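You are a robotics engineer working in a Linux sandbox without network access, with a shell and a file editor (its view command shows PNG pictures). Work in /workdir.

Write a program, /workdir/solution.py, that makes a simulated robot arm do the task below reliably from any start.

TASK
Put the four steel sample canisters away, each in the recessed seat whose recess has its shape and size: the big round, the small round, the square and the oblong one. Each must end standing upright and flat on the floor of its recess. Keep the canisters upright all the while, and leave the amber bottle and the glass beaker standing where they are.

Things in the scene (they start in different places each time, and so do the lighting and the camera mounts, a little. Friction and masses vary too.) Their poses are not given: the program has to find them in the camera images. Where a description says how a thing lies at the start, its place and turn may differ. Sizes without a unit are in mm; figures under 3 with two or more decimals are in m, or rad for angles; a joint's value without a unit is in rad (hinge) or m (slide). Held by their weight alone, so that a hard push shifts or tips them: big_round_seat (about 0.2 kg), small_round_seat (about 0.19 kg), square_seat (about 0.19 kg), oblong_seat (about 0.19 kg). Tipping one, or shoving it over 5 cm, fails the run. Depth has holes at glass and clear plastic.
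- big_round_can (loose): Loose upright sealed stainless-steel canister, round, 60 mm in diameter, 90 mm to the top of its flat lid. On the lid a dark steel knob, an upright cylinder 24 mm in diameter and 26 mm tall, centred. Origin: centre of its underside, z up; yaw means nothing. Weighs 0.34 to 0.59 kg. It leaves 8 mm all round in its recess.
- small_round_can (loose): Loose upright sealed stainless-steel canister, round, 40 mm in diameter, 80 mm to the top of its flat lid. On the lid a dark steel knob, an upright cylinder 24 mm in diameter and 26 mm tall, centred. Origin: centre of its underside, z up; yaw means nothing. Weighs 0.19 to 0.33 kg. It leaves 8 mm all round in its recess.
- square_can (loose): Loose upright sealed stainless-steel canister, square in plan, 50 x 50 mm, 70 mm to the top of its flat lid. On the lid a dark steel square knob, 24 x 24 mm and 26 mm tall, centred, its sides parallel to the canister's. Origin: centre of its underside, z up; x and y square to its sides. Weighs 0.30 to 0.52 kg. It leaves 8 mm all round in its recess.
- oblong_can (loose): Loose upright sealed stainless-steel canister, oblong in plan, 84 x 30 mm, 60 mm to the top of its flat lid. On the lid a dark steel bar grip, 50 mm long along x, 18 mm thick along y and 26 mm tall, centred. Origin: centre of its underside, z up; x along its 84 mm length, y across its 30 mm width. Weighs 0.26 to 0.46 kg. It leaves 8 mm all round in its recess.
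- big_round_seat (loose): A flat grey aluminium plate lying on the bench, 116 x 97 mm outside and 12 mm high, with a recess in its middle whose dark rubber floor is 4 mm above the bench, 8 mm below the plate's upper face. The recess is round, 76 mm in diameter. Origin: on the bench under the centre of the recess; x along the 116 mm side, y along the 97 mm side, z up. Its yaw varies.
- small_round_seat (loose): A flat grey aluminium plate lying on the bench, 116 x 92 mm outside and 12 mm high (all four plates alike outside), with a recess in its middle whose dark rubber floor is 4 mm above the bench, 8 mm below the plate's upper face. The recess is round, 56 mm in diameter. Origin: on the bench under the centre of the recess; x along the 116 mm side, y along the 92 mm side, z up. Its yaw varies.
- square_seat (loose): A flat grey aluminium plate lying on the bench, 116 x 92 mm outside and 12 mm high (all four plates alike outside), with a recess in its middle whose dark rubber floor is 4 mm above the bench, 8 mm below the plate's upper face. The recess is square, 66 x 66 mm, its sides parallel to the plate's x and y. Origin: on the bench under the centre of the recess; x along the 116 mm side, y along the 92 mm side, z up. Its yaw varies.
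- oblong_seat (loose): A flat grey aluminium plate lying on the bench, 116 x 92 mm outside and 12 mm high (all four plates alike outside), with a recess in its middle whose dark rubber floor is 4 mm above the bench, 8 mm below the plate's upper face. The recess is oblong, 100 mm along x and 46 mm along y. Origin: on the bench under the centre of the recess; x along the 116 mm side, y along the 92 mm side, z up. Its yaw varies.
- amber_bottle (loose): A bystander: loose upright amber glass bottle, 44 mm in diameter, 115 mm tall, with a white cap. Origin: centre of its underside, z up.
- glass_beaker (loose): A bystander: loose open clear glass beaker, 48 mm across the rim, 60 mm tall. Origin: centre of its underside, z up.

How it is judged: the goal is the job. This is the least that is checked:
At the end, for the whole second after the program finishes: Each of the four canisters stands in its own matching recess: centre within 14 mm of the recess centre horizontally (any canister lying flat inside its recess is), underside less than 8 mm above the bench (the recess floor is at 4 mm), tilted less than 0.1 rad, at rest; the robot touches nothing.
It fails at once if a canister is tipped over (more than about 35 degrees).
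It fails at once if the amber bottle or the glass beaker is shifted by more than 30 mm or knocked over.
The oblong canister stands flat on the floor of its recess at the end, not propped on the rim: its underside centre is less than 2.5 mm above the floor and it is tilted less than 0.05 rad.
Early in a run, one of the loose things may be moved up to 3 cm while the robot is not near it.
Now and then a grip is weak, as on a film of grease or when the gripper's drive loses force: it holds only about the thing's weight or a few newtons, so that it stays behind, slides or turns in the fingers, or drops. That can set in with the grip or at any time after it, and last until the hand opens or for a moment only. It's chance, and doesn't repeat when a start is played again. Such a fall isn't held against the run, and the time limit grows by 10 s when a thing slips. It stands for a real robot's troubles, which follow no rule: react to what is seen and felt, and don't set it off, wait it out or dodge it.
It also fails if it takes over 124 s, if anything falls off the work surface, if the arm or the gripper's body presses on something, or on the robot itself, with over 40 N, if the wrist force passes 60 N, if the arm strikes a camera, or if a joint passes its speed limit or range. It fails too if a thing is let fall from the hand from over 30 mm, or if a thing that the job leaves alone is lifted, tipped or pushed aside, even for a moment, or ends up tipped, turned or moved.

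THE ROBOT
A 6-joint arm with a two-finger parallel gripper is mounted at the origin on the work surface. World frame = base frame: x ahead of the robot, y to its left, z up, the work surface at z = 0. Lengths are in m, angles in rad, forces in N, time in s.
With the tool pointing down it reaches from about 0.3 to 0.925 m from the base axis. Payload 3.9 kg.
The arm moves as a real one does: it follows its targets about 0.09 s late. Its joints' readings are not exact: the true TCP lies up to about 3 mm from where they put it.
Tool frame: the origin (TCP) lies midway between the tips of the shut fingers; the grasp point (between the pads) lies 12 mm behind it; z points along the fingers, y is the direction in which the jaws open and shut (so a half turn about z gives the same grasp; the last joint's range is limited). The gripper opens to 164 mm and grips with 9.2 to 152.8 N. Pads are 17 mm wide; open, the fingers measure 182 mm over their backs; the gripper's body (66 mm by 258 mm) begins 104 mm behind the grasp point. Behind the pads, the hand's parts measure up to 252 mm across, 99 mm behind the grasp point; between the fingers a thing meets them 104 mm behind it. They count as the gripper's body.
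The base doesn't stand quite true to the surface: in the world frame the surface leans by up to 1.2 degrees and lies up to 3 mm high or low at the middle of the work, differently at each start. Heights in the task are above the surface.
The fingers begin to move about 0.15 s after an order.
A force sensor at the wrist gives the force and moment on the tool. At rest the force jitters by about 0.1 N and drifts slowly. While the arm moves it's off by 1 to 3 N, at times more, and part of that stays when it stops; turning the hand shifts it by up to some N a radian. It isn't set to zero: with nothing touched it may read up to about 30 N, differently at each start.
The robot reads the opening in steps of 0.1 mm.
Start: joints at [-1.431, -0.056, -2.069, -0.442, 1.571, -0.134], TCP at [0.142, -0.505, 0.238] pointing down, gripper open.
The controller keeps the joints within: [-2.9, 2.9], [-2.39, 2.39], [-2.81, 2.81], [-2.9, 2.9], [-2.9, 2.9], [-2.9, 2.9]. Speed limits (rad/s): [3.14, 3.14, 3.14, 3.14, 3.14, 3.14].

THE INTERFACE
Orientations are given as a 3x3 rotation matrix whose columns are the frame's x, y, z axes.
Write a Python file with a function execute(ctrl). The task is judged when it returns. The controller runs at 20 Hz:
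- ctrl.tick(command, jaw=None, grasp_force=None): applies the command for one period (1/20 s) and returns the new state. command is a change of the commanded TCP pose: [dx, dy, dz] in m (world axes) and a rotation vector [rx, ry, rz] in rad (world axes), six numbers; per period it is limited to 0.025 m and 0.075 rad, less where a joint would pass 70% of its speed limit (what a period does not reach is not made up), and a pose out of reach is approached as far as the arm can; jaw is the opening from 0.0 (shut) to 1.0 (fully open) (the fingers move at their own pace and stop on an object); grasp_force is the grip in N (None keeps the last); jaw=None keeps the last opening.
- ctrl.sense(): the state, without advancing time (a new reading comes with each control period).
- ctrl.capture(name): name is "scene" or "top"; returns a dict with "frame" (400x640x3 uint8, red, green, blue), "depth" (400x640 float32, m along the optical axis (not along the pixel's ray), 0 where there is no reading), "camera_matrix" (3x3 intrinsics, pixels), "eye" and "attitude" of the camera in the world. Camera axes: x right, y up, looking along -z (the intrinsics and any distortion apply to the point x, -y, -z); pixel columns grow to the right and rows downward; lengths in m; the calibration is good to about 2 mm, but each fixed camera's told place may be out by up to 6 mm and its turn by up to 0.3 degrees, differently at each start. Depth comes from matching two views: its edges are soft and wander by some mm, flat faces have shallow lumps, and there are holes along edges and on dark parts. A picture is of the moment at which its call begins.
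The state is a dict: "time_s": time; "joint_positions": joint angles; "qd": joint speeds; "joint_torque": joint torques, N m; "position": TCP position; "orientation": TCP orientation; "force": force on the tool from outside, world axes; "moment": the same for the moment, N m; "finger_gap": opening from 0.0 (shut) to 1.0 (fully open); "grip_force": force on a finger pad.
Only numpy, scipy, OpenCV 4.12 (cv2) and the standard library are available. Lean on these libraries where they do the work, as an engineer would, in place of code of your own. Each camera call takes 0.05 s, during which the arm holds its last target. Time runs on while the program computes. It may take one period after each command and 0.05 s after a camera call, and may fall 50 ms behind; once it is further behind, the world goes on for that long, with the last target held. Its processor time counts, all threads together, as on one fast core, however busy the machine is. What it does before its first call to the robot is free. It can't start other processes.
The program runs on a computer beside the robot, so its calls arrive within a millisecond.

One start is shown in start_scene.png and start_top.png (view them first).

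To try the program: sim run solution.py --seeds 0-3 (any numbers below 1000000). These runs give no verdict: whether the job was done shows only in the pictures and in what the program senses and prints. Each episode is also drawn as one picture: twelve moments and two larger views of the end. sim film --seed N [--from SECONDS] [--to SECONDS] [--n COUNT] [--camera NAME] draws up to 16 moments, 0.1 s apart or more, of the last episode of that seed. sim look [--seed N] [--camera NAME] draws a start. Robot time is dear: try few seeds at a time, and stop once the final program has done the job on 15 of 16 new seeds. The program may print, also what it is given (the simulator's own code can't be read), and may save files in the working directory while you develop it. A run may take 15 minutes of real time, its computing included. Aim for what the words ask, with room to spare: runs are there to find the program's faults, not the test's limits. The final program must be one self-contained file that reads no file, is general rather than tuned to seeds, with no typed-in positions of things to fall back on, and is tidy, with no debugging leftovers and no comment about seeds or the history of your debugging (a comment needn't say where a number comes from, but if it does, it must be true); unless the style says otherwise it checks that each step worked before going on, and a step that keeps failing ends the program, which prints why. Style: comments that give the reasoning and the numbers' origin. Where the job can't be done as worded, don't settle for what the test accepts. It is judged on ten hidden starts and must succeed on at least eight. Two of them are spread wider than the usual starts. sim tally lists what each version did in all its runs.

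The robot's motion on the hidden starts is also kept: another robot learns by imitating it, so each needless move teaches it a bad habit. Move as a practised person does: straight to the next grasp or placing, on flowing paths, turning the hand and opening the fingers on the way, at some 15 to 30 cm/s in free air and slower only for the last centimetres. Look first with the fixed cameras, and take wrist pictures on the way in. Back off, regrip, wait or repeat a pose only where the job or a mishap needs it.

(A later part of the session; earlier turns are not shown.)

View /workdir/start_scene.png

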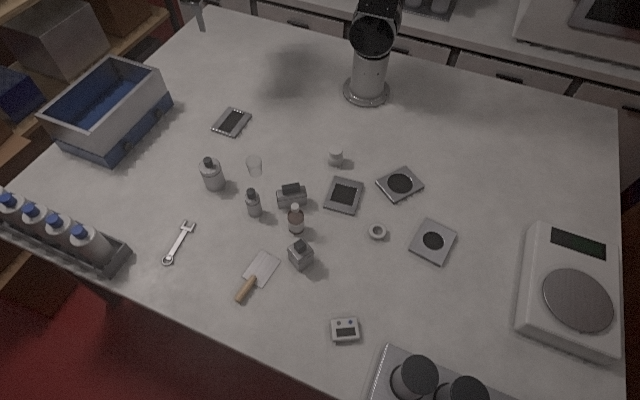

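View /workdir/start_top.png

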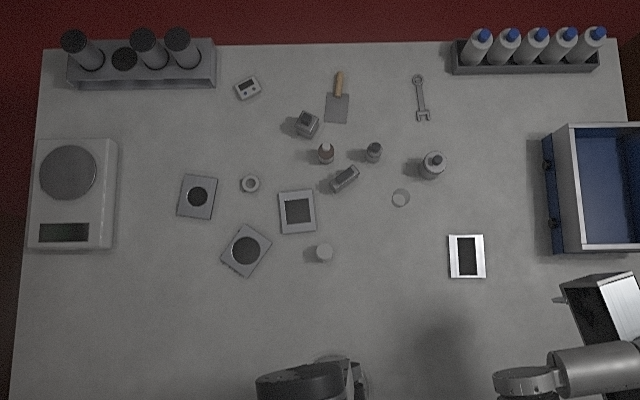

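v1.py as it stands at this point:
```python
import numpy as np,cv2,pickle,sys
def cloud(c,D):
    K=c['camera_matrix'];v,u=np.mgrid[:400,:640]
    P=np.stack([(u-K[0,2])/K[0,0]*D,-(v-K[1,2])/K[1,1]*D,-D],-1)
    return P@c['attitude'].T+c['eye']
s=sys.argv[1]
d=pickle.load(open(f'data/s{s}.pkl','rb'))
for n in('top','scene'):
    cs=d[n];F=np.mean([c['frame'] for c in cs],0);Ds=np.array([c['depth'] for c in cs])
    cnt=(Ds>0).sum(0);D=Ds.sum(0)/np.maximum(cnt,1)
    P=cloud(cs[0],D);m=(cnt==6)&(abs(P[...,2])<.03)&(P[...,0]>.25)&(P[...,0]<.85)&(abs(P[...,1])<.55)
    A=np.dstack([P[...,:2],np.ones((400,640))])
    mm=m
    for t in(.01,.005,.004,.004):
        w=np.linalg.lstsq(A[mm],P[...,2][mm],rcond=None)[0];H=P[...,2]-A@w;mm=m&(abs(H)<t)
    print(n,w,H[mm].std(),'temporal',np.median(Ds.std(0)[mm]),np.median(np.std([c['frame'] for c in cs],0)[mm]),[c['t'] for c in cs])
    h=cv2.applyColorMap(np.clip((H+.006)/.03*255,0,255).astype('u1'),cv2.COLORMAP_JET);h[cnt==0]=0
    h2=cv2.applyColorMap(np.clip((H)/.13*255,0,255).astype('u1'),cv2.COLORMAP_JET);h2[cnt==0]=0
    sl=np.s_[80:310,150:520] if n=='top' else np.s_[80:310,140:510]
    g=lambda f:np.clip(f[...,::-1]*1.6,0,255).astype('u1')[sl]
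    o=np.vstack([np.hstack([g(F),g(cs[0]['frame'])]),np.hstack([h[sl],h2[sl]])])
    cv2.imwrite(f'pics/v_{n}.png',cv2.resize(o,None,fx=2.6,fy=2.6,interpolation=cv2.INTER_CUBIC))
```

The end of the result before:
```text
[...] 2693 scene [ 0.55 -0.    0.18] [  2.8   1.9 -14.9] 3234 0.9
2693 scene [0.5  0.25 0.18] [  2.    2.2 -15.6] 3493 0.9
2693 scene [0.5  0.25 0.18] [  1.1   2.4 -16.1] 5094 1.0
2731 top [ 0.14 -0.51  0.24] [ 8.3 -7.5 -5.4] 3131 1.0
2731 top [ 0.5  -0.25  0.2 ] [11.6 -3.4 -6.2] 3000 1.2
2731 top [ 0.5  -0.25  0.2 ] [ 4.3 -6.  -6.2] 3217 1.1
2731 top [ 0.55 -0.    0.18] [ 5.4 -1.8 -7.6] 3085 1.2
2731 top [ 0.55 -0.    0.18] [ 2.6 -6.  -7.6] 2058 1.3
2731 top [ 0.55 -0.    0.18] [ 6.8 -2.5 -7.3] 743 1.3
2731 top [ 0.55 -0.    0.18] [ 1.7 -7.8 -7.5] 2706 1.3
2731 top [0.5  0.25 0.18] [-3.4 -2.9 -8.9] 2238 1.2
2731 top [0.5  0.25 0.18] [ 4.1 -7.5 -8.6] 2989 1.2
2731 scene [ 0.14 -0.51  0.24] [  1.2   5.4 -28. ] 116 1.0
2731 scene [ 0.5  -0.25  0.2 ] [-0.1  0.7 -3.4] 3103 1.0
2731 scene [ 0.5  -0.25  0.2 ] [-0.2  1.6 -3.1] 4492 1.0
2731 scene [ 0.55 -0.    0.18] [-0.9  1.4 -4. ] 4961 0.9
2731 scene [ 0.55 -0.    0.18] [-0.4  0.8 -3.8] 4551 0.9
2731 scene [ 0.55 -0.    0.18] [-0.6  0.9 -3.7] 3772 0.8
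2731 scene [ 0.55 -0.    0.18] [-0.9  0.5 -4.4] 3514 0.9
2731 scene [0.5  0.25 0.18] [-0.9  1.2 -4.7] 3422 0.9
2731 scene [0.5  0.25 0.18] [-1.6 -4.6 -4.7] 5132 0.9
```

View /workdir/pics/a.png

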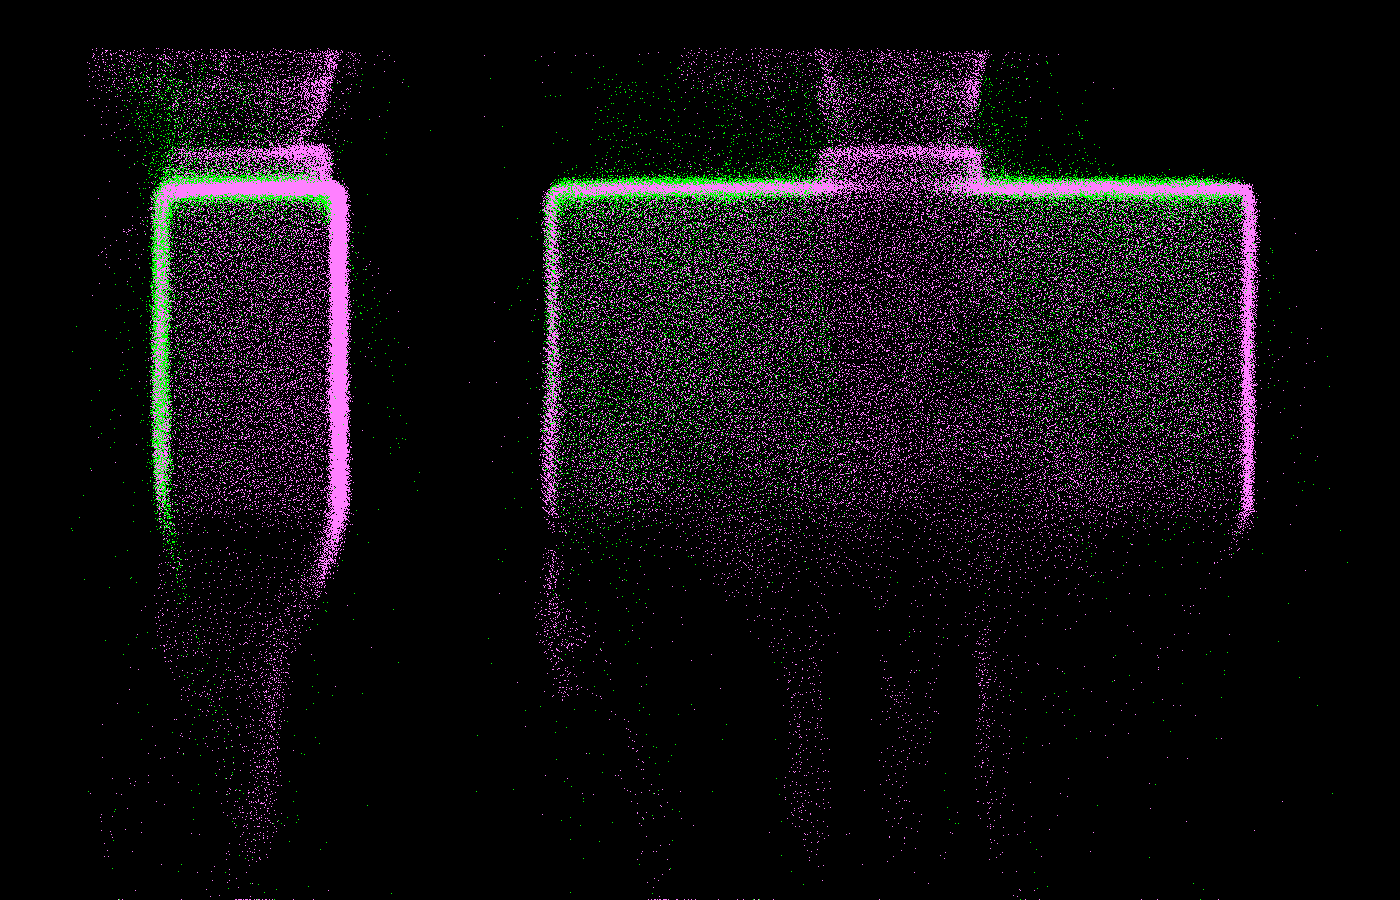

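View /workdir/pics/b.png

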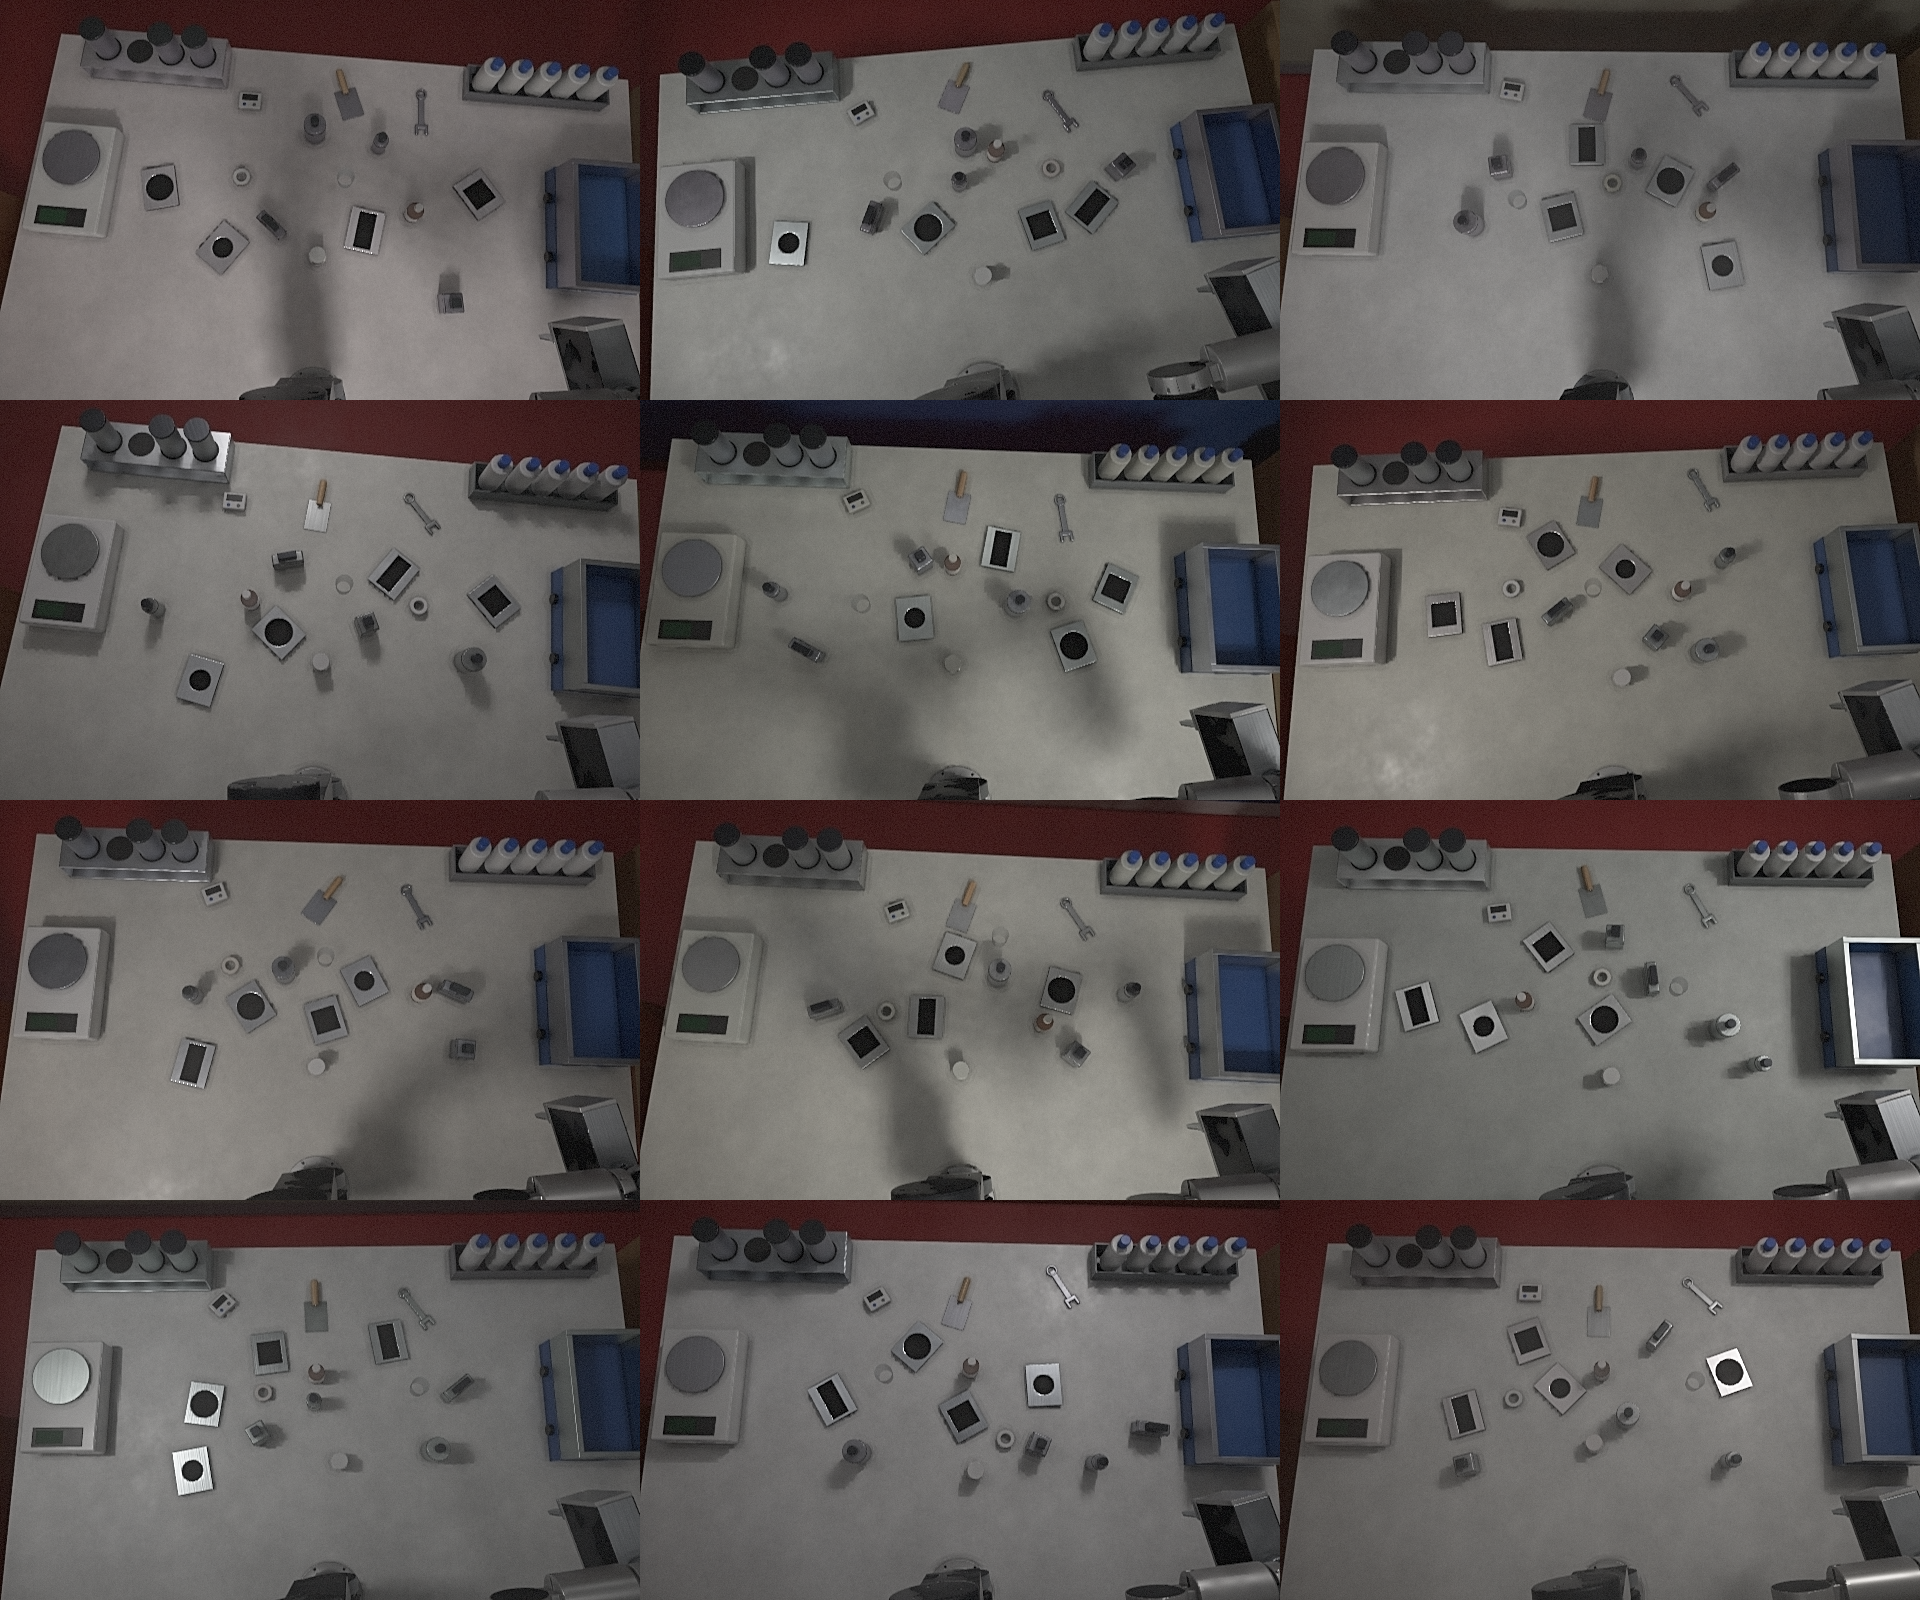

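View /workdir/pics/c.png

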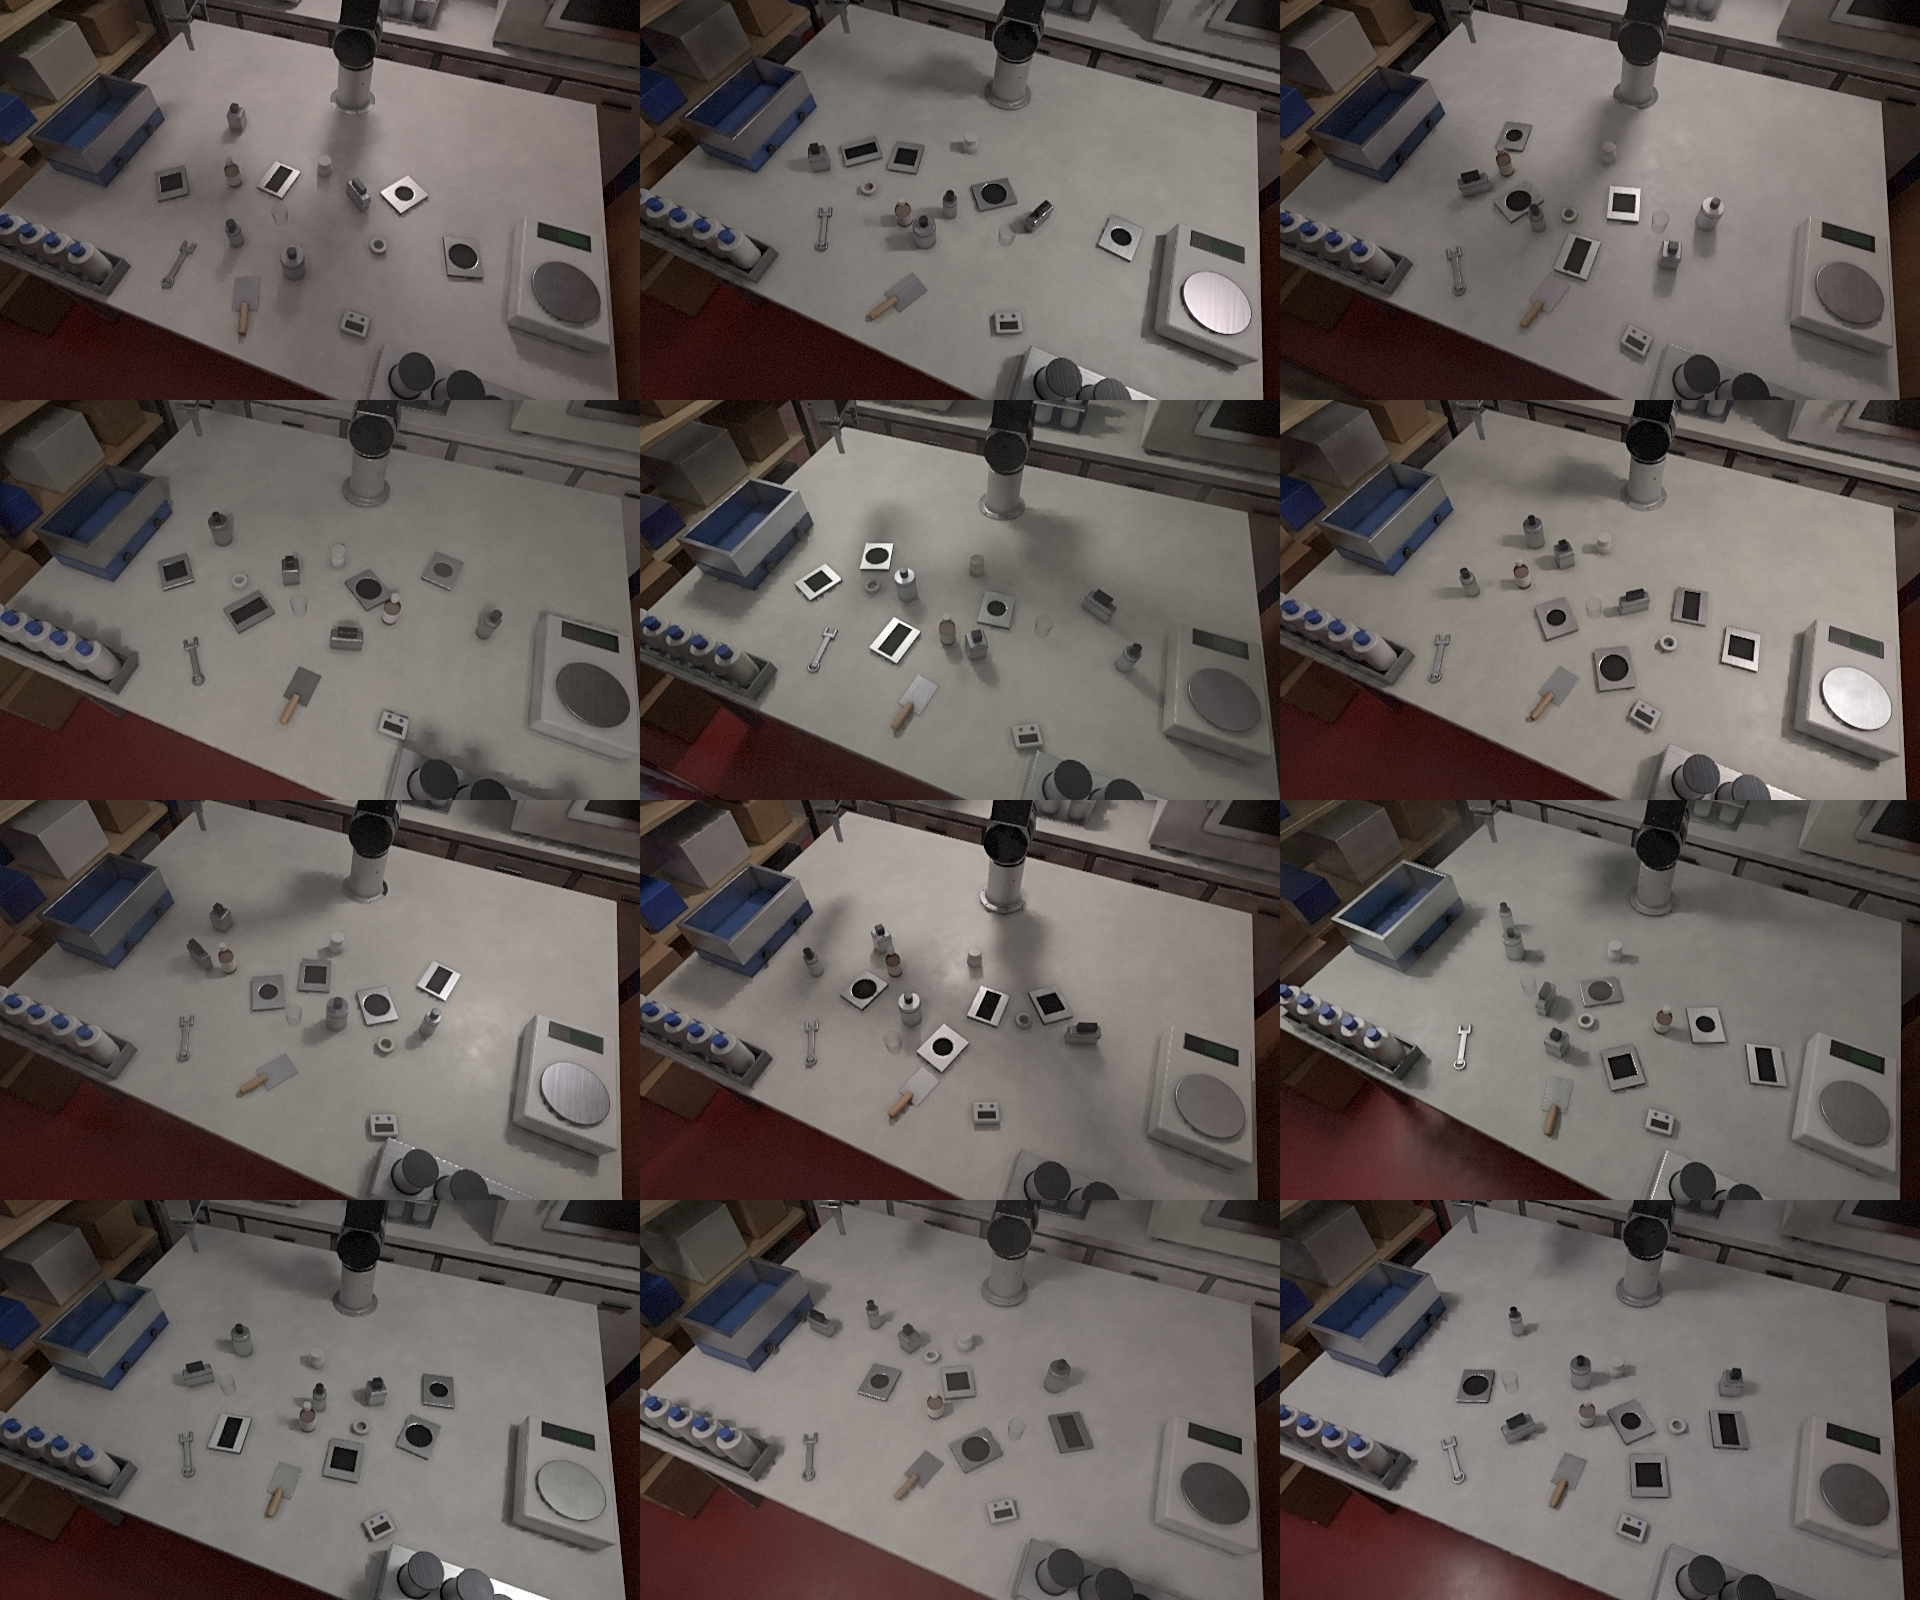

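```bash
cd /workdir; cat > part1.py <<'E'
"""Put four steel canisters into their matching recessed seats.

Seeing.  Every loose thing has a known shape, so it is found by matching a model of stacked prisms to
the depth and the picture edges of both fixed cameras.  Poses live in a "bench frame": the scene
camera's world frame, levelled so that the bench is z = 0.  The cameras' told poses can be further out
than the 8 mm of play in a recess, so the top camera is registered to the scene camera on the seats,
and the arm is tied to the scene camera by sighting the gripper's box-shaped body as it works.

Moving.  A canister is held by its knob, so that it hangs upright.  It is carried low and round tall
things where that is a small detour, since a canister that drops from low down stays standing.  It is
lowered until the wrist feels the floor.  Each step is checked by touch or sight and retried if need be.

Lengths are in m, angles in rad, forces in N.
"""
from collections import deque, namedtuple
from itertools import permutations, product

import cv2
import numpy as np
from scipy import ndimage
from scipy.optimize import least_squares, linear_sum_assignment
from scipy.spatial import ConvexHull
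from scipy.spatial.transform import Rotation

cv2.setNumThreads(1)  # all threads' time is charged, so more of them gain nothing

# Sizes from the task description.
KNOB_HEIGHT = 0.026
PLATE_TOP = 0.012
RECESS_FLOOR = 0.004
REACH = (0.25, 0.925)  # the inner limit is "about 0.3"; look a little further in
UP = np.array([0.0, 0.0, 1.0])


class Failure(Exception):
    """A step cannot be made to work; the message says why."""


# ---------------------------------------------------------------- shapes

Pose = namedtuple("Pose", "position rotation")


def turn(yaw):
    return Rotation.from_rotvec(yaw * UP).as_matrix()


def yaw_of(rotation):
    return np.arctan2(rotation[1, 0], rotation[0, 0])


def steps(reach, step):
    """Evenly spaced values from -reach to reach, zero among them."""
    count = round(reach / step)
    return np.arange(-count, count + 1) * step


class Prism:
    """An upright cylinder (size = diameter) or box (size = (x, y)) between two heights."""

    def __init__(self, size, bottom, top, glass=False):
        self.round = np.isscalar(size)
        self.half = np.broadcast_to(size, 2) / 2
        self.radius = self.half[0] if self.round else np.hypot(*self.half)
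        self.bottom, self.top, self.glass = bottom, top, glass
        spacing = 0.006  # outline samples about two pixels apart
        if self.round:
            angles = np.linspace(0, 2 * np.pi, int(2 * np.pi * self.radius / spacing), endpoint=False)
            normals = np.c_[np.cos(angles), np.sin(angles)]
            outline = normals * self.radius
        else:
            outline, normals = [], []
            for normal in np.array([[1, 0], [0, 1], [-1, 0], [0, -1]]):
                along = np.abs(normal[::-1]) * self.half
                count = int(2 * along.sum() / spacing)
                outline += [normal * self.half + along * ((2 * i + 1) / count - 1) for i in range(count)]
                normals += [normal] * count
        self.outline = np.c_[outline, np.zeros(len(outline))]
        self.normals = np.c_[normals, np.zeros(len(outline))]

    def ring(self, height, grown=0.0):
        return self.outline + grown * self.normals + height * UP

    def side_distance(self, points):
        """Horizontal distance of points from the outline, negative inside."""
        if self.round:
            return np.hypot(points[..., 0], points[..., 1]) - self.radius
        return np.maximum(np.abs(points[..., 0]) - self.half[0], np.abs(points[..., 1]) - self.half[1])

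    def facing(self, eye):
        return np.sum((eye - self.outline) * self.normals, axis=1) > 0

    def hides(self, points, eye):
        """Which points have this prism on their line of sight."""
        rays = eye - points
        climb = np.linspace(self.bottom, self.top, 8)[:, None] - points[:, 2]
        crossings = points + (climb / rays[:, 2])[..., None] * rays
        return np.any((climb >= 0) & (self.side_distance(crossings) < -0.0005), axis=0)

    def silhouette(self, eye):
        """Points up the two vertical edges that bound the prism as seen from the eye."""
        across = np.array([-eye[1], eye[0]]) / np.hypot(*eye[:2])
        corner = self.half * (across if self.round else np.sign(across))
        heights = np.arange(self.bottom + 0.004, self.top, 0.008)
        return np.array([[*(side * corner), z] for side in (-1, 1) for z in heights])


# What a camera should see of a thing, in the thing's frame: surface points (of glass or not), and edge
# points with their directions.  Across a "signed" edge the picture is known to get darker inwards.
Samples = namedtuple("Samples", "surface glass edges tangents signed")


class Thing:
    """A loose thing made of stacked prisms.  symmetry: the turn that maps it onto itself (0 = any)."""

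    def __init__(self, name, symmetry, *prisms):
        self.name, self.symmetry, self.prisms = name, symmetry, prisms
        self.radius = max(prism.radius for prism in prisms)
        self.height = max(prism.top for prism in prisms)
        self.pose = None

    def samples(self, eye):
        surface, edges = [], []
        for prism in self.prisms:
            front = prism.facing(eye)
            tangents = np.cross(UP, prism.normals)
            # Depth is soft at edges, so the surface samples keep 5 mm inside them.
            surface.append((prism.ring(prism.top, -0.005), prism.glass))
            for height in np.arange(prism.top - 0.012, prism.bottom + 0.005, -0.025):
                surface.append((prism.ring(height)[front], prism.glass))
            edges += [(prism.ring(prism.top), tangents, False),
                      (prism.ring(prism.bottom)[front], tangents[front], False),
                      (prism.silhouette(eye), UP, False)]
        return self.gather(surface, edges, eye, self.prisms)

    @staticmethod
    def gather(surface, edges, eye, solids):
        """Stack groups of samples, leaving out those that the thing's own solids hide."""
        surface = np.vstack([np.c_[points, np.full(len(points), glass)] for points, glass in surface])
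        edges = np.vstack([np.c_[points, np.broadcast_to(tangents, points.shape), np.full(len(points), signed)]
                           for points, tangents, signed in edges])
        for solid in solids:
            surface = surface[~solid.hides(surface[:, :3], eye)]
            edges = edges[~solid.hides(edges[:, :3], eye)]
        return Samples(surface[:, :3], surface[:, 3] > 0, edges[:, :3], edges[:, 3:6], edges[:, 6] > 0)


class Seat(Thing):
    def __init__(self, name, plate, recess):
        super().__init__(name + " seat", np.pi, Prism(plate, 0, PLATE_TOP))
        self.recess = Prism(recess, RECESS_FLOOR, PLATE_TOP)

    def samples(self, eye):
        plate, recess = self.prisms[0], self.recess
        # The dark floor shows up to the rim on the near side and to the foot of the wall on the far side.
        dark = np.where(recess.facing(eye)[:, None], recess.ring(PLATE_TOP), recess.ring(RECESS_FLOOR))
        surface = [(plate.ring(PLATE_TOP, -0.008)[::2], False), (recess.ring(RECESS_FLOOR, -0.012)[::2], False)]
        edges = [(dark, np.cross(UP, recess.normals), True),
                 (plate.ring(PLATE_TOP)[::2], np.cross(UP, plate.normals)[::2], False)]
        return self.gather(surface, edges, eye, [])


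class Canister(Thing):
    def __init__(self, name, symmetry, body, lid, knob, plate):
        super().__init__(name + " canister", symmetry, Prism(body, 0, lid), Prism(knob, lid, lid + KNOB_HEIGHT))
        self.lid = lid
        self.knob_width = 2 * self.prisms[1].half[1]
        self.seat = Seat(name, plate, np.add(body, 0.016))  # 8 mm of play all round


def make_things():
    """The canisters (each with its seat) and the glassware, sized as in the task description."""
    canisters = [Canister("big round", 0, 0.060, 0.090, 0.024, (0.116, 0.097)),
                 Canister("small round", 0, 0.040, 0.080, 0.024, (0.116, 0.092)),
                 Canister("square", np.pi / 2, (0.050, 0.050), 0.070, (0.024, 0.024), (0.116, 0.092)),
                 Canister("oblong", np.pi, (0.084, 0.030), 0.060, (0.050, 0.018), (0.116, 0.092))]
    # The bottle's shoulder and cap are estimated from the camera pictures.
    bottle = Thing("amber bottle", 0, Prism(0.044, 0, 0.078, glass=True), Prism(0.024, 0.098, 0.115))
    beaker = Thing("glass beaker", 0, Prism(0.048, 0, 0.060, glass=True))
    return canisters, [bottle, beaker]


# ---------------------------------------------------------------- cameras

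class Camera:
    """A fixed camera with its pose in the bench frame (axes: x right, y down, z ahead)."""

    def __init__(self, shot):
        self.matrix = shot["camera_matrix"]
        self.eye = np.array(shot["eye"])
        self.axes = shot["attitude"] * [1, -1, -1]
        rows, columns = np.indices(shot["depth"].shape)
        pixels = np.dstack([columns, rows, np.ones_like(rows)]).astype(np.float32)
        self.rays = cv2.transform(pixels, np.linalg.inv(self.matrix))
        self.levelling = self.fit_bench(shot["depth"])
        self.move(self.levelling)

    def move(self, change):
        self.eye = change.rotation @ self.eye + change.position
        self.axes = change.rotation @ self.axes

    def cloud(self, depth):
        return cv2.transform(self.rays * depth[..., None], np.c_[self.axes, self.eye])

    def fit_bench(self, depth):
        """The rigid motion that takes the bench, as this camera sees it, to z = 0."""
        points = self.cloud(depth)[::4, ::4].reshape(-1, 3).astype(float)
        points = points[(points[:, 0] > 0.2) & (np.hypot(points[:, 0], points[:, 1]) < REACH[1])]
        design = np.c_[points[:, :2], np.ones(len(points))]
        plane = np.zeros(3)
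        for band in (0.03, 0.012, 0.007, 0.006):  # narrowing until the 12 mm plates are left out
            near = np.abs(points[:, 2] - design @ plane) < band
            plane = np.linalg.lstsq(design[near], points[near, 2], rcond=None)[0]
        return Pose(-plane[2] * UP, Rotation.from_rotvec([-plane[1], plane[0], 0]).as_matrix())

    def project(self, points, shifts=np.zeros((1, 3))):
        """Column, row and depth of every point under every shift, each of shape (shifts, points)."""
        to_pixels = self.matrix @ np.linalg.inv(self.axes)
        base = (to_pixels @ (points - self.eye).T).astype(np.float32)
        u, v, depth = base[:, None, :] + (to_pixels @ shifts.T).astype(np.float32)[:, :, None]
        return u / depth, v / depth, depth


class View:
    """One camera's picture (or the mean of several), prepared for matching."""

    def __init__(self, camera, shots):
        self.camera = camera
        depths = np.array([shot["depth"] for shot in shots])
        self.depth = (depths.sum(0) / np.maximum((depths > 0).sum(0), 1)).astype(np.float32)
        grey = np.mean([cv2.cvtColor(shot["frame"], cv2.COLOR_RGB2GRAY) for shot in shots], 0, dtype=np.float32)
        # Gradients of log brightness are alike in light and shadow; the 20 keeps dark parts' noise down.
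        log = cv2.GaussianBlur(np.log(grey + 20), (0, 0), 0.6)
        self.gradient = [cv2.Sobel(log, -1, dx, 1 - dx, scale=1 / 8) for dx in (1, 0)]

    def points(self):
        """Bench-frame points, without the unreliable ones next to holes."""
        sound = cv2.erode((self.depth > 0).astype(np.uint8), None)
        return self.camera.cloud(self.depth)[sound > 0]

    def evidence(self, thing, pose, shifts):
        """For each shift of the pose: the summed agreement (0 to 1 each) of the thing's unhidden samples,
        their number, and the number of all its samples."""
        camera = self.camera
        model = thing.samples((camera.eye - pose.position) @ pose.rotation)

        def placed(points):
            return points @ pose.rotation.T + pose.position

        def probe(points):
            u, v, expected = camera.project(placed(points), shifts)
            seen = cv2.remap(self.depth, u, v, cv2.INTER_NEAREST)
            hole, behind = seen == 0, seen - expected
            return u, v, hole, behind, hole | (behind > -0.04)  # 4 cm nearer: something else is in the way

        _, _, hole, behind, surface_open = probe(model.surface)
        surface = np.where(hole, model.glass, np.exp(-0.5 * (behind / 0.005) ** 2))  # noise plus lumps

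        u, v, _, _, edge_open = probe(model.edges)
        start = camera.project(placed(model.edges))
        end = camera.project(placed(model.edges + 0.002 * model.tangents))
        du, dv = end[0] - start[0], end[1] - start[1]
        gu, gv = (cv2.remap(gradient, u, v, cv2.INTER_LINEAR) for gradient in self.gradient)
        across = (gv * du - gu * dv) / (np.hypot(du, dv) + 1e-6)
        across = np.where(model.signed, np.maximum(across, 0), np.abs(across))
        edge = across / (across + 0.06)  # saturates, so that a glint counts no more than a plain edge

        return np.array([(surface * surface_open).sum(1) + (edge * edge_open).sum(1),
                         surface_open.sum(1) + edge_open.sum(1),
                         np.full(len(shifts), len(model.surface) + len(model.edges))])


# ---------------------------------------------------------------- finding things

Match = namedtuple("Match", "score visible pose")


def best_match(thing, views, poses, reach=0.0, step=1.0):
    """The best fit among the poses, each slid over a square grid on the bench."""
    shifts = np.array([[x, y, 0] for x, y in product(steps(reach, step), repeat=2)])
    matches = []
    for pose in poses:
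        agreement, visible, total = sum(view.evidence(thing, pose, shifts) for view in views)
        scores = agreement / np.maximum(visible, 0.4 * total)  # a mere sliver must not win
        i = np.argmax(scores)
        matches.append(Match(scores[i], visible[i] / total[i], Pose(pose.position + shifts[i], pose.rotation)))
    return max(matches, key=lambda match: match.score)


def turned(thing, pose, reach, step):
    """Copies of the pose turned by up to reach either way, as far as turning makes a difference."""
    return [Pose(pose.position, pose.rotation @ turn(yaw)) for yaw in steps(min(reach, thing.symmetry / 2), step)]


def search(thing, views, pose, reach, yaw_reach=np.pi):
    """Coarse fit.  An edge is about 6 mm wide in the pictures, so these steps cannot jump over it."""
    return best_match(thing, views, turned(thing, pose, yaw_reach, 0.13), reach, 0.004)


def refine(thing, views, pose):
    pose = best_match(thing, views, turned(thing, pose, 0.1, 0.05), 0.0045, 0.0015).pose
    return best_match(thing, views, turned(thing, pose, 0.03, 0.015), 0.001, 0.0005)


CELL = 0.005  # the bench maps' grid
GRID_X, GRID_Y = np.arange(-0.1, 1.1, CELL), np.arange(-1.0, 1.0, CELL)
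GRID = np.stack(np.meshgrid(GRID_X, GRID_Y, [0.0], indexing="ij"), -1)[:, :, 0]


def cells(points):
    """Index of the points' cells in a bench map."""
    return tuple(np.clip(np.rint((points[..., axis] - grid[0]) / CELL).astype(int), 0, len(grid) - 1)
                 for axis, grid in enumerate((GRID_X, GRID_Y)))


def height_map(view):
    """The highest point seen over each cell, below the level of the hand at its start."""
    points = view.points()
    points = points[(points[:, 2] > 0) & (points[:, 2] < 0.21)]
    heights = np.zeros(GRID.shape[:2], np.float32)
    np.maximum.at(heights, cells(points), points[:, 2])
    return cv2.medianBlur(heights, 3)


def peaks(strength, floor, count):
    """Upright poses at the strongest local maxima of a bench map, within the arm's reach."""
    distance = np.hypot(GRID[..., 0], GRID[..., 1])
    found = ((strength == cv2.dilate(strength, np.ones((9, 9)))) & (strength > floor)
             & (distance > REACH[0]) & (distance < REACH[1]))
    return [Pose(position, np.eye(3)) for position in GRID[found][np.argsort(-strength[found])[:count]]]


def identify(things, views, candidates, reach):
    """Give each thing the pose of a candidate of its own, so that the fits are best overall."""
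    if len(candidates) < len(things):
        raise Failure("too few things in view to find the " + ", ".join(thing.name for thing in things))
    matches = [[search(thing, views, pose, reach) for pose in candidates] for thing in things]
    scores = [[match.score for match in row] for row in matches]
    print(np.round(scores, 2))  #DBG
    for i, j in zip(*linear_sum_assignment(scores, maximize=True)):
        match = refine(things[i], views, matches[i][j].pose)
        things[i].pose = match.pose
E
cat > t1.py <<'E'
from part1 import *
import pickle,sys,time
np.set_printoptions(suppress=True,linewidth=170)
rows=[]
for s in range(16):
    d=pickle.load(open(f'data/s{s}.pkl','rb'));t0=time.process_time()
    top,scene=[View(Camera(d[n][0]),d[n][:2]) for n in('top','scene')]
    cans,glass=make_things();seats=[c.seat for c in cans]
    H=height_map(top)
    pl=cv2.GaussianBlur(((H>.008)&(H<.02)).astype('f4'),(0,0),8)
    c=peaks(pl,.2,6);t1=time.process_time()
    print('seed',s,[round(float(pl[cells(p.position)]),2) for p in c],'bin',H[:,:90][80:160].max())
    identify(seats,[top],c,.024);t2=time.process_time()
    ms=[refine(x,[scene],search(x,[scene],x.pose,.02,0).pose) for x in seats]
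    a=np.array([x.pose.position[:2] for x in seats]);b=np.array([m.pose.position[:2] for m in ms])
    M,_=cv2.estimateAffinePartial2D(a,b)
    print(' sc',[round(m.score,2) for m in ms],'d',((b-a)*1e3).round(1).tolist(),'res',((b-a@M[:,:2].T-M[:,2])*1e3).round(1).tolist(),M[:,0].round(4),'yaw',[round(np.degrees(yaw_of(m.pose.rotation@x.pose.rotation.T)),1) for m,x in zip(ms,seats)],round(t1-t0,2),round(t2-t1,2))
E
OPENBLAS_NUM_THREADS=1 python3 t1.py | sed 's/np.float64//g'
```

```text
seed 0 [0.55, 0.53, 0.42, 0.3, 0.27] bin 0.152697
[[0.54 0.54 0.75 0.7  0.29]
 [0.76 0.64 0.6  0.58 0.31]
 [0.53 0.5  0.66 0.81 0.33]
 [0.52 0.77 0.53 0.53 0.29]]
 sc [(0.78), (0.85), (0.72), (0.72)] d [[-9.5, 5.0], [-11.5, 0.0], [-10.5, 0.0], [-8.0, 1.5]] res [[0.2, 2.2], [0.5, -0.6], [-0.0, -0.6], [-0.7, -1.1]] [0.9973 0.0056] yaw [(2.0), (-1.1), (0.0), (-0.9)] 0.08 0.54
seed 1 [0.46, 0.36, 0.36, 0.34, 0.28] bin 0.15165085
[[0.52 0.5  0.75 0.68 0.29]
 [0.77 0.58 0.59 0.56 0.3 ]
 [0.54 0.49 0.65 0.79 0.3 ]
 [0.51 0.71 0.5  0.53 0.29]]
 sc [(0.85), (0.78), (0.75), (0.81)] d [[6.5, -7.5], [7.5, -8.0], [6.0, -9.0], [5.5, -11.5]] res [[-0.6, 1.4], [1.6, 0.8], [-0.1, -0.0], [-0.9, -2.1]] [ 0.9999 -0.0016] yaw [(0.9), (2.0), (0.9), (1.7)] 0.07 0.56
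seed 2 [0.47, 0.43, 0.35, 0.31, 0.31] bin 0.15129608
[[0.49 0.78 0.7  0.31 0.56]
 [0.73 0.59 0.59 0.34 0.69]
 [0.52 0.7  0.79 0.36 0.54]
 [0.5  0.54 0.53 0.31 0.81]]
 sc [(0.78), (0.8), (0.81), (0.82)] d [[-8.0, 6.0], [-10.5, 2.5], [-10.0, 4.5], [-9.5, 5.0]] res [[1.4, 0.5], [0.2, -0.8], [-0.5, 0.4], [-1.1, -0.0]] [ 1.0038 -0.0054] yaw [(-0.9), (-0.0), (-1.7), (0.9)] 0.05 0.55
seed 3 [0.41, 0.38, 0.36, 0.34, 0.28] bin 0.1519436
[[0.59 0.67 0.55 0.75 0.32]
 [0.79 0.57 0.62 0.54 0.31]
 [0.57 0.77 0.49 0.63 0.34]
 [0.56 0.51 0.76 0.5  0.35]]
 sc [(0.78), (0.79), (0.73), (0.78)] d [[-1.5, 5.0], [-3.0, 4.5], [-2.0, 2.5], [-2.5, 1.5]] res [[0.1, 1.2], [0.4, 0.2], [-0.3, 0.4], [-0.2, -1.7]] [1.0024 0.0047] yaw [(1.7), (-1.1), (3.7), (2.9)] 0.05 0.55
seed 4 [0.47, 0.43, 0.42, 0.34, 0.3] bin 0.14997166
[[0.51 0.67 0.77 0.56 0.27]
 [0.74 0.6  0.58 0.67 0.28]
 [0.52 0.75 0.66 0.5  0.28]
 [0.49 0.55 0.51 0.81 0.25]]
 sc [(0.77), (0.84), (0.74), (0.76)] d [[1.5, 0.5], [5.5, -1.0], [6.5, 6.5], [7.0, 1.5]] res [[-0.7, 1.2], [1.0, -0.6], [-0.9, 0.7], [0.6, -1.3]] [0.993  0.0063] yaw [(2.0), (3.7), (-6.6), (2.9)] 0.06 0.55
seed 5 [0.46, 0.43, 0.36, 0.3, 0.23] bin 0.15133336
[[0.57 0.74 0.65 0.5  0.29]
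 [0.81 0.57 0.56 0.61 0.3 ]
 [0.59 0.66 0.75 0.49 0.32]
 [0.56 0.5  0.51 0.72 0.3 ]]
 sc [(0.8), (0.8), (0.75), (0.76)] d [[-1.0, -3.0], [-6.5, -0.5], [-1.0, -7.5], [-1.0, -6.5]] res [[2.0, 0.6], [-1.1, -0.1], [0.2, -1.2], [-1.1, 0.7]] [1.0084 0.0065] yaw [(2.9), (0.9), (-0.0), (-0.0)] 0.05 0.55
seed 6 [0.51, 0.41, 0.37, 0.35, 0.3] bin 0.15114413
[[0.52 0.46 0.75 0.65 0.31]
 [0.76 0.54 0.55 0.56 0.31]
 [0.53 0.44 0.64 0.73 0.3 ]
 [0.5  0.68 0.5  0.5  0.33]]
 sc [(0.77), (0.75), (0.85), (0.82)] d [[5.5, 3.0], [10.5, 4.5], [6.5, 3.0], [7.0, 3.0]] res [[-1.8, -1.1], [1.5, 0.3], [-0.6, 0.9], [0.9, -0.1]] [0.9944 0.0028] yaw [(-0.9), (0.9), (-0.0), (0.9)] 0.06 0.55
seed 7 [0.42, 0.37, 0.32, 0.3, 0.29] bin 0.15085551
[[0.5  0.64 0.53 0.76 0.3 ]
 [0.76 0.59 0.62 0.57 0.31]
 [0.53 0.71 0.5  0.68 0.31]
 [0.51 0.53 0.75 0.54 0.3 ]]
 sc [(0.75), (0.7), (0.76), (0.75)] d [[-3.0, 5.5], [-3.5, 7.0], [-5.0, 3.0], [-3.0, 2.0]] res [[0.2, 0.1], [-0.4, 0.2], [-0.2, 0.9], [0.5, -1.2]] [ 1.0047 -0.0041] yaw [(4.6), (-0.9), (-1.7), (0.0)] 0.05 0.56
seed 8 [0.42, 0.32, 0.32, 0.29, 0.22] bin 0.15065211
[[0.5  0.76 0.7  0.51 0.32]
 [0.75 0.52 0.57 0.64 0.35]
 [0.51 0.65 0.76 0.49 0.35]
 [0.52 0.51 0.5  0.77 0.31]]
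 sc [(0.82), (0.78), (0.82), (0.85)] d [[5.5, 3.5], [6.0, 0.0], [5.5, 1.0], [4.0, -1.5]] res [[0.0, 1.8], [-0.4, 0.6], [1.2, -0.8], [-0.8, -1.5]] [ 0.9952 -0.003 ] yaw [(0.0), (-1.7), (0.9), (-0.0)] 0.05 0.53
seed 9 [0.46, 0.44, 0.41, 0.4, 0.23] bin 0.15111281
[[0.49 0.69 0.74 0.55 0.3 ]
 [0.72 0.58 0.56 0.66 0.32]
 [0.49 0.76 0.65 0.53 0.31]
 [0.48 0.52 0.52 0.8  0.32]]
 sc [(0.82), (0.77), (0.84), (0.78)] d [[-10.5, 2.5], [-10.0, 1.5], [-13.5, 4.5], [-14.0, 3.5]] res [[0.1, -0.7], [0.3, 0.4], [0.1, -0.2], [-0.5, 0.5]] [1.0083 0.0047] yaw [(2.0), (-6.6), (-2.0), (0.9)] 0.05 0.56
seed 10 [0.54, 0.42, 0.33, 0.28, 0.24, 0.21] bin 0.15153301
[[0.54 0.53 0.65 0.34 0.4  0.32]
 [0.74 0.63 0.55 0.35 0.46 0.35]
 [0.51 0.53 0.72 0.36 0.42 0.31]
 [0.51 0.76 0.48 0.34 0.42 0.35]]
 sc [(0.77), (0.77), (0.71), (0.78)] d [[-3.0, 3.5], [0.0, 6.5], [-1.0, 5.5], [1.5, 5.0]] res [[-2.3, -1.1], [1.3, 0.3], [-0.3, -0.2], [1.3, 1.0]] [ 0.9948 -0.0005] yaw [(-0.9), (0.9), (0.9), (0.9)] 0.05 0.63
seed 11 [0.55, 0.41, 0.36, 0.36, 0.22] bin 0.1535824
[[0.55 0.66 0.53 0.73 0.28]
 [0.77 0.57 0.58 0.58 0.3 ]
 [0.53 0.75 0.49 0.65 0.28]
 [0.5  0.51 0.72 0.52 0.27]]
 sc [(0.79), (0.88), (0.78), (0.85)] d [[-0.5, -0.5], [3.0, -2.5], [3.0, -1.5], [0.0, -2.5]] res [[-0.4, 0.8], [1.9, -0.1], [0.2, 0.1], [-1.8, -0.8]] [ 0.9979 -0.0047] yaw [(-1.1), (-0.9), (0.9), (-0.9)] 0.05 0.55
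seed 12 [0.47, 0.39, 0.34, 0.34, 0.29] bin 0.1512753
[[0.56 0.56 0.7  0.77 0.28]
 [0.81 0.7  0.61 0.59 0.31]
 [0.56 0.52 0.78 0.7  0.32]
 [0.56 0.8  0.52 0.53 0.28]]
 sc [(0.71), (0.84), (0.82), (0.85)] d [[1.0, -3.5], [1.0, -2.0], [1.0, -4.5], [-1.0, 0.0]] res [[0.6, 0.7], [1.1, 0.1], [-0.6, -1.6], [-1.1, 0.8]] [1.0067 0.0011] yaw [(0.0), (-0.0), (-0.9), (0.9)] 0.06 0.55
seed 13 [0.49, 0.49, 0.39, 0.36, 0.26] bin 0.15040545
[[0.67 0.63 0.5  0.73 0.29]
 [0.57 0.84 0.62 0.59 0.31]
 [0.76 0.62 0.49 0.68 0.3 ]
 [0.49 0.59 0.74 0.53 0.31]]
 sc [(0.81), (0.83), (0.81), (0.78)] d [[-9.0, -1.5], [-8.0, -3.0], [-8.5, -2.5], [-8.5, -3.0]] res [[-0.5, 0.9], [0.6, -0.6], [-0.1, 0.0], [-0.1, -0.3]] [ 1.0006 -0.    ] yaw [(2.0), (0.0), (0.0), (0.9)] 0.06 0.51
seed 14 [0.51, 0.35, 0.34, 0.33, 0.29] bin 0.15233833
[[0.6  0.69 0.72 0.57 0.28]
 [0.83 0.59 0.54 0.67 0.32]
 [0.6  0.75 0.62 0.51 0.31]
 [0.55 0.51 0.49 0.79 0.3 ]]
 sc [(0.74), (0.78), (0.69), (0.71)] d [[-1.0, 0.0], [0.0, -2.0], [-3.0, -2.0], [-1.5, 0.0]] res [[0.0, 0.5], [0.7, 0.3], [-1.4, -0.5], [0.7, -0.2]] [1.0046 0.0022] yaw [(-4.0), (-0.0), (-2.0), (0.9)] 0.05 0.5
seed 15 [0.44, 0.38, 0.36, 0.34, 0.32] bin 0.15179208
[[0.56 0.85 0.7  0.26 0.54]
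 [0.77 0.62 0.58 0.3  0.64]
 [0.56 0.74 0.78 0.29 0.53]
 [0.52 0.57 0.51 0.29 0.71]]
 sc [(0.79), (0.77), (0.78), (0.8)] d [[-3.0, -2.0], [-3.5, -0.5], [-4.5, -3.0], [1.0, -0.5]] res [[1.3, -0.7], [-1.1, 0.9], [-2.4, -1.0], [2.3, 0.8]] [ 0.9993 -0.004 ] yaw [(1.7), (0.9), (0.0), (0.0)] 0.04 0.32
```

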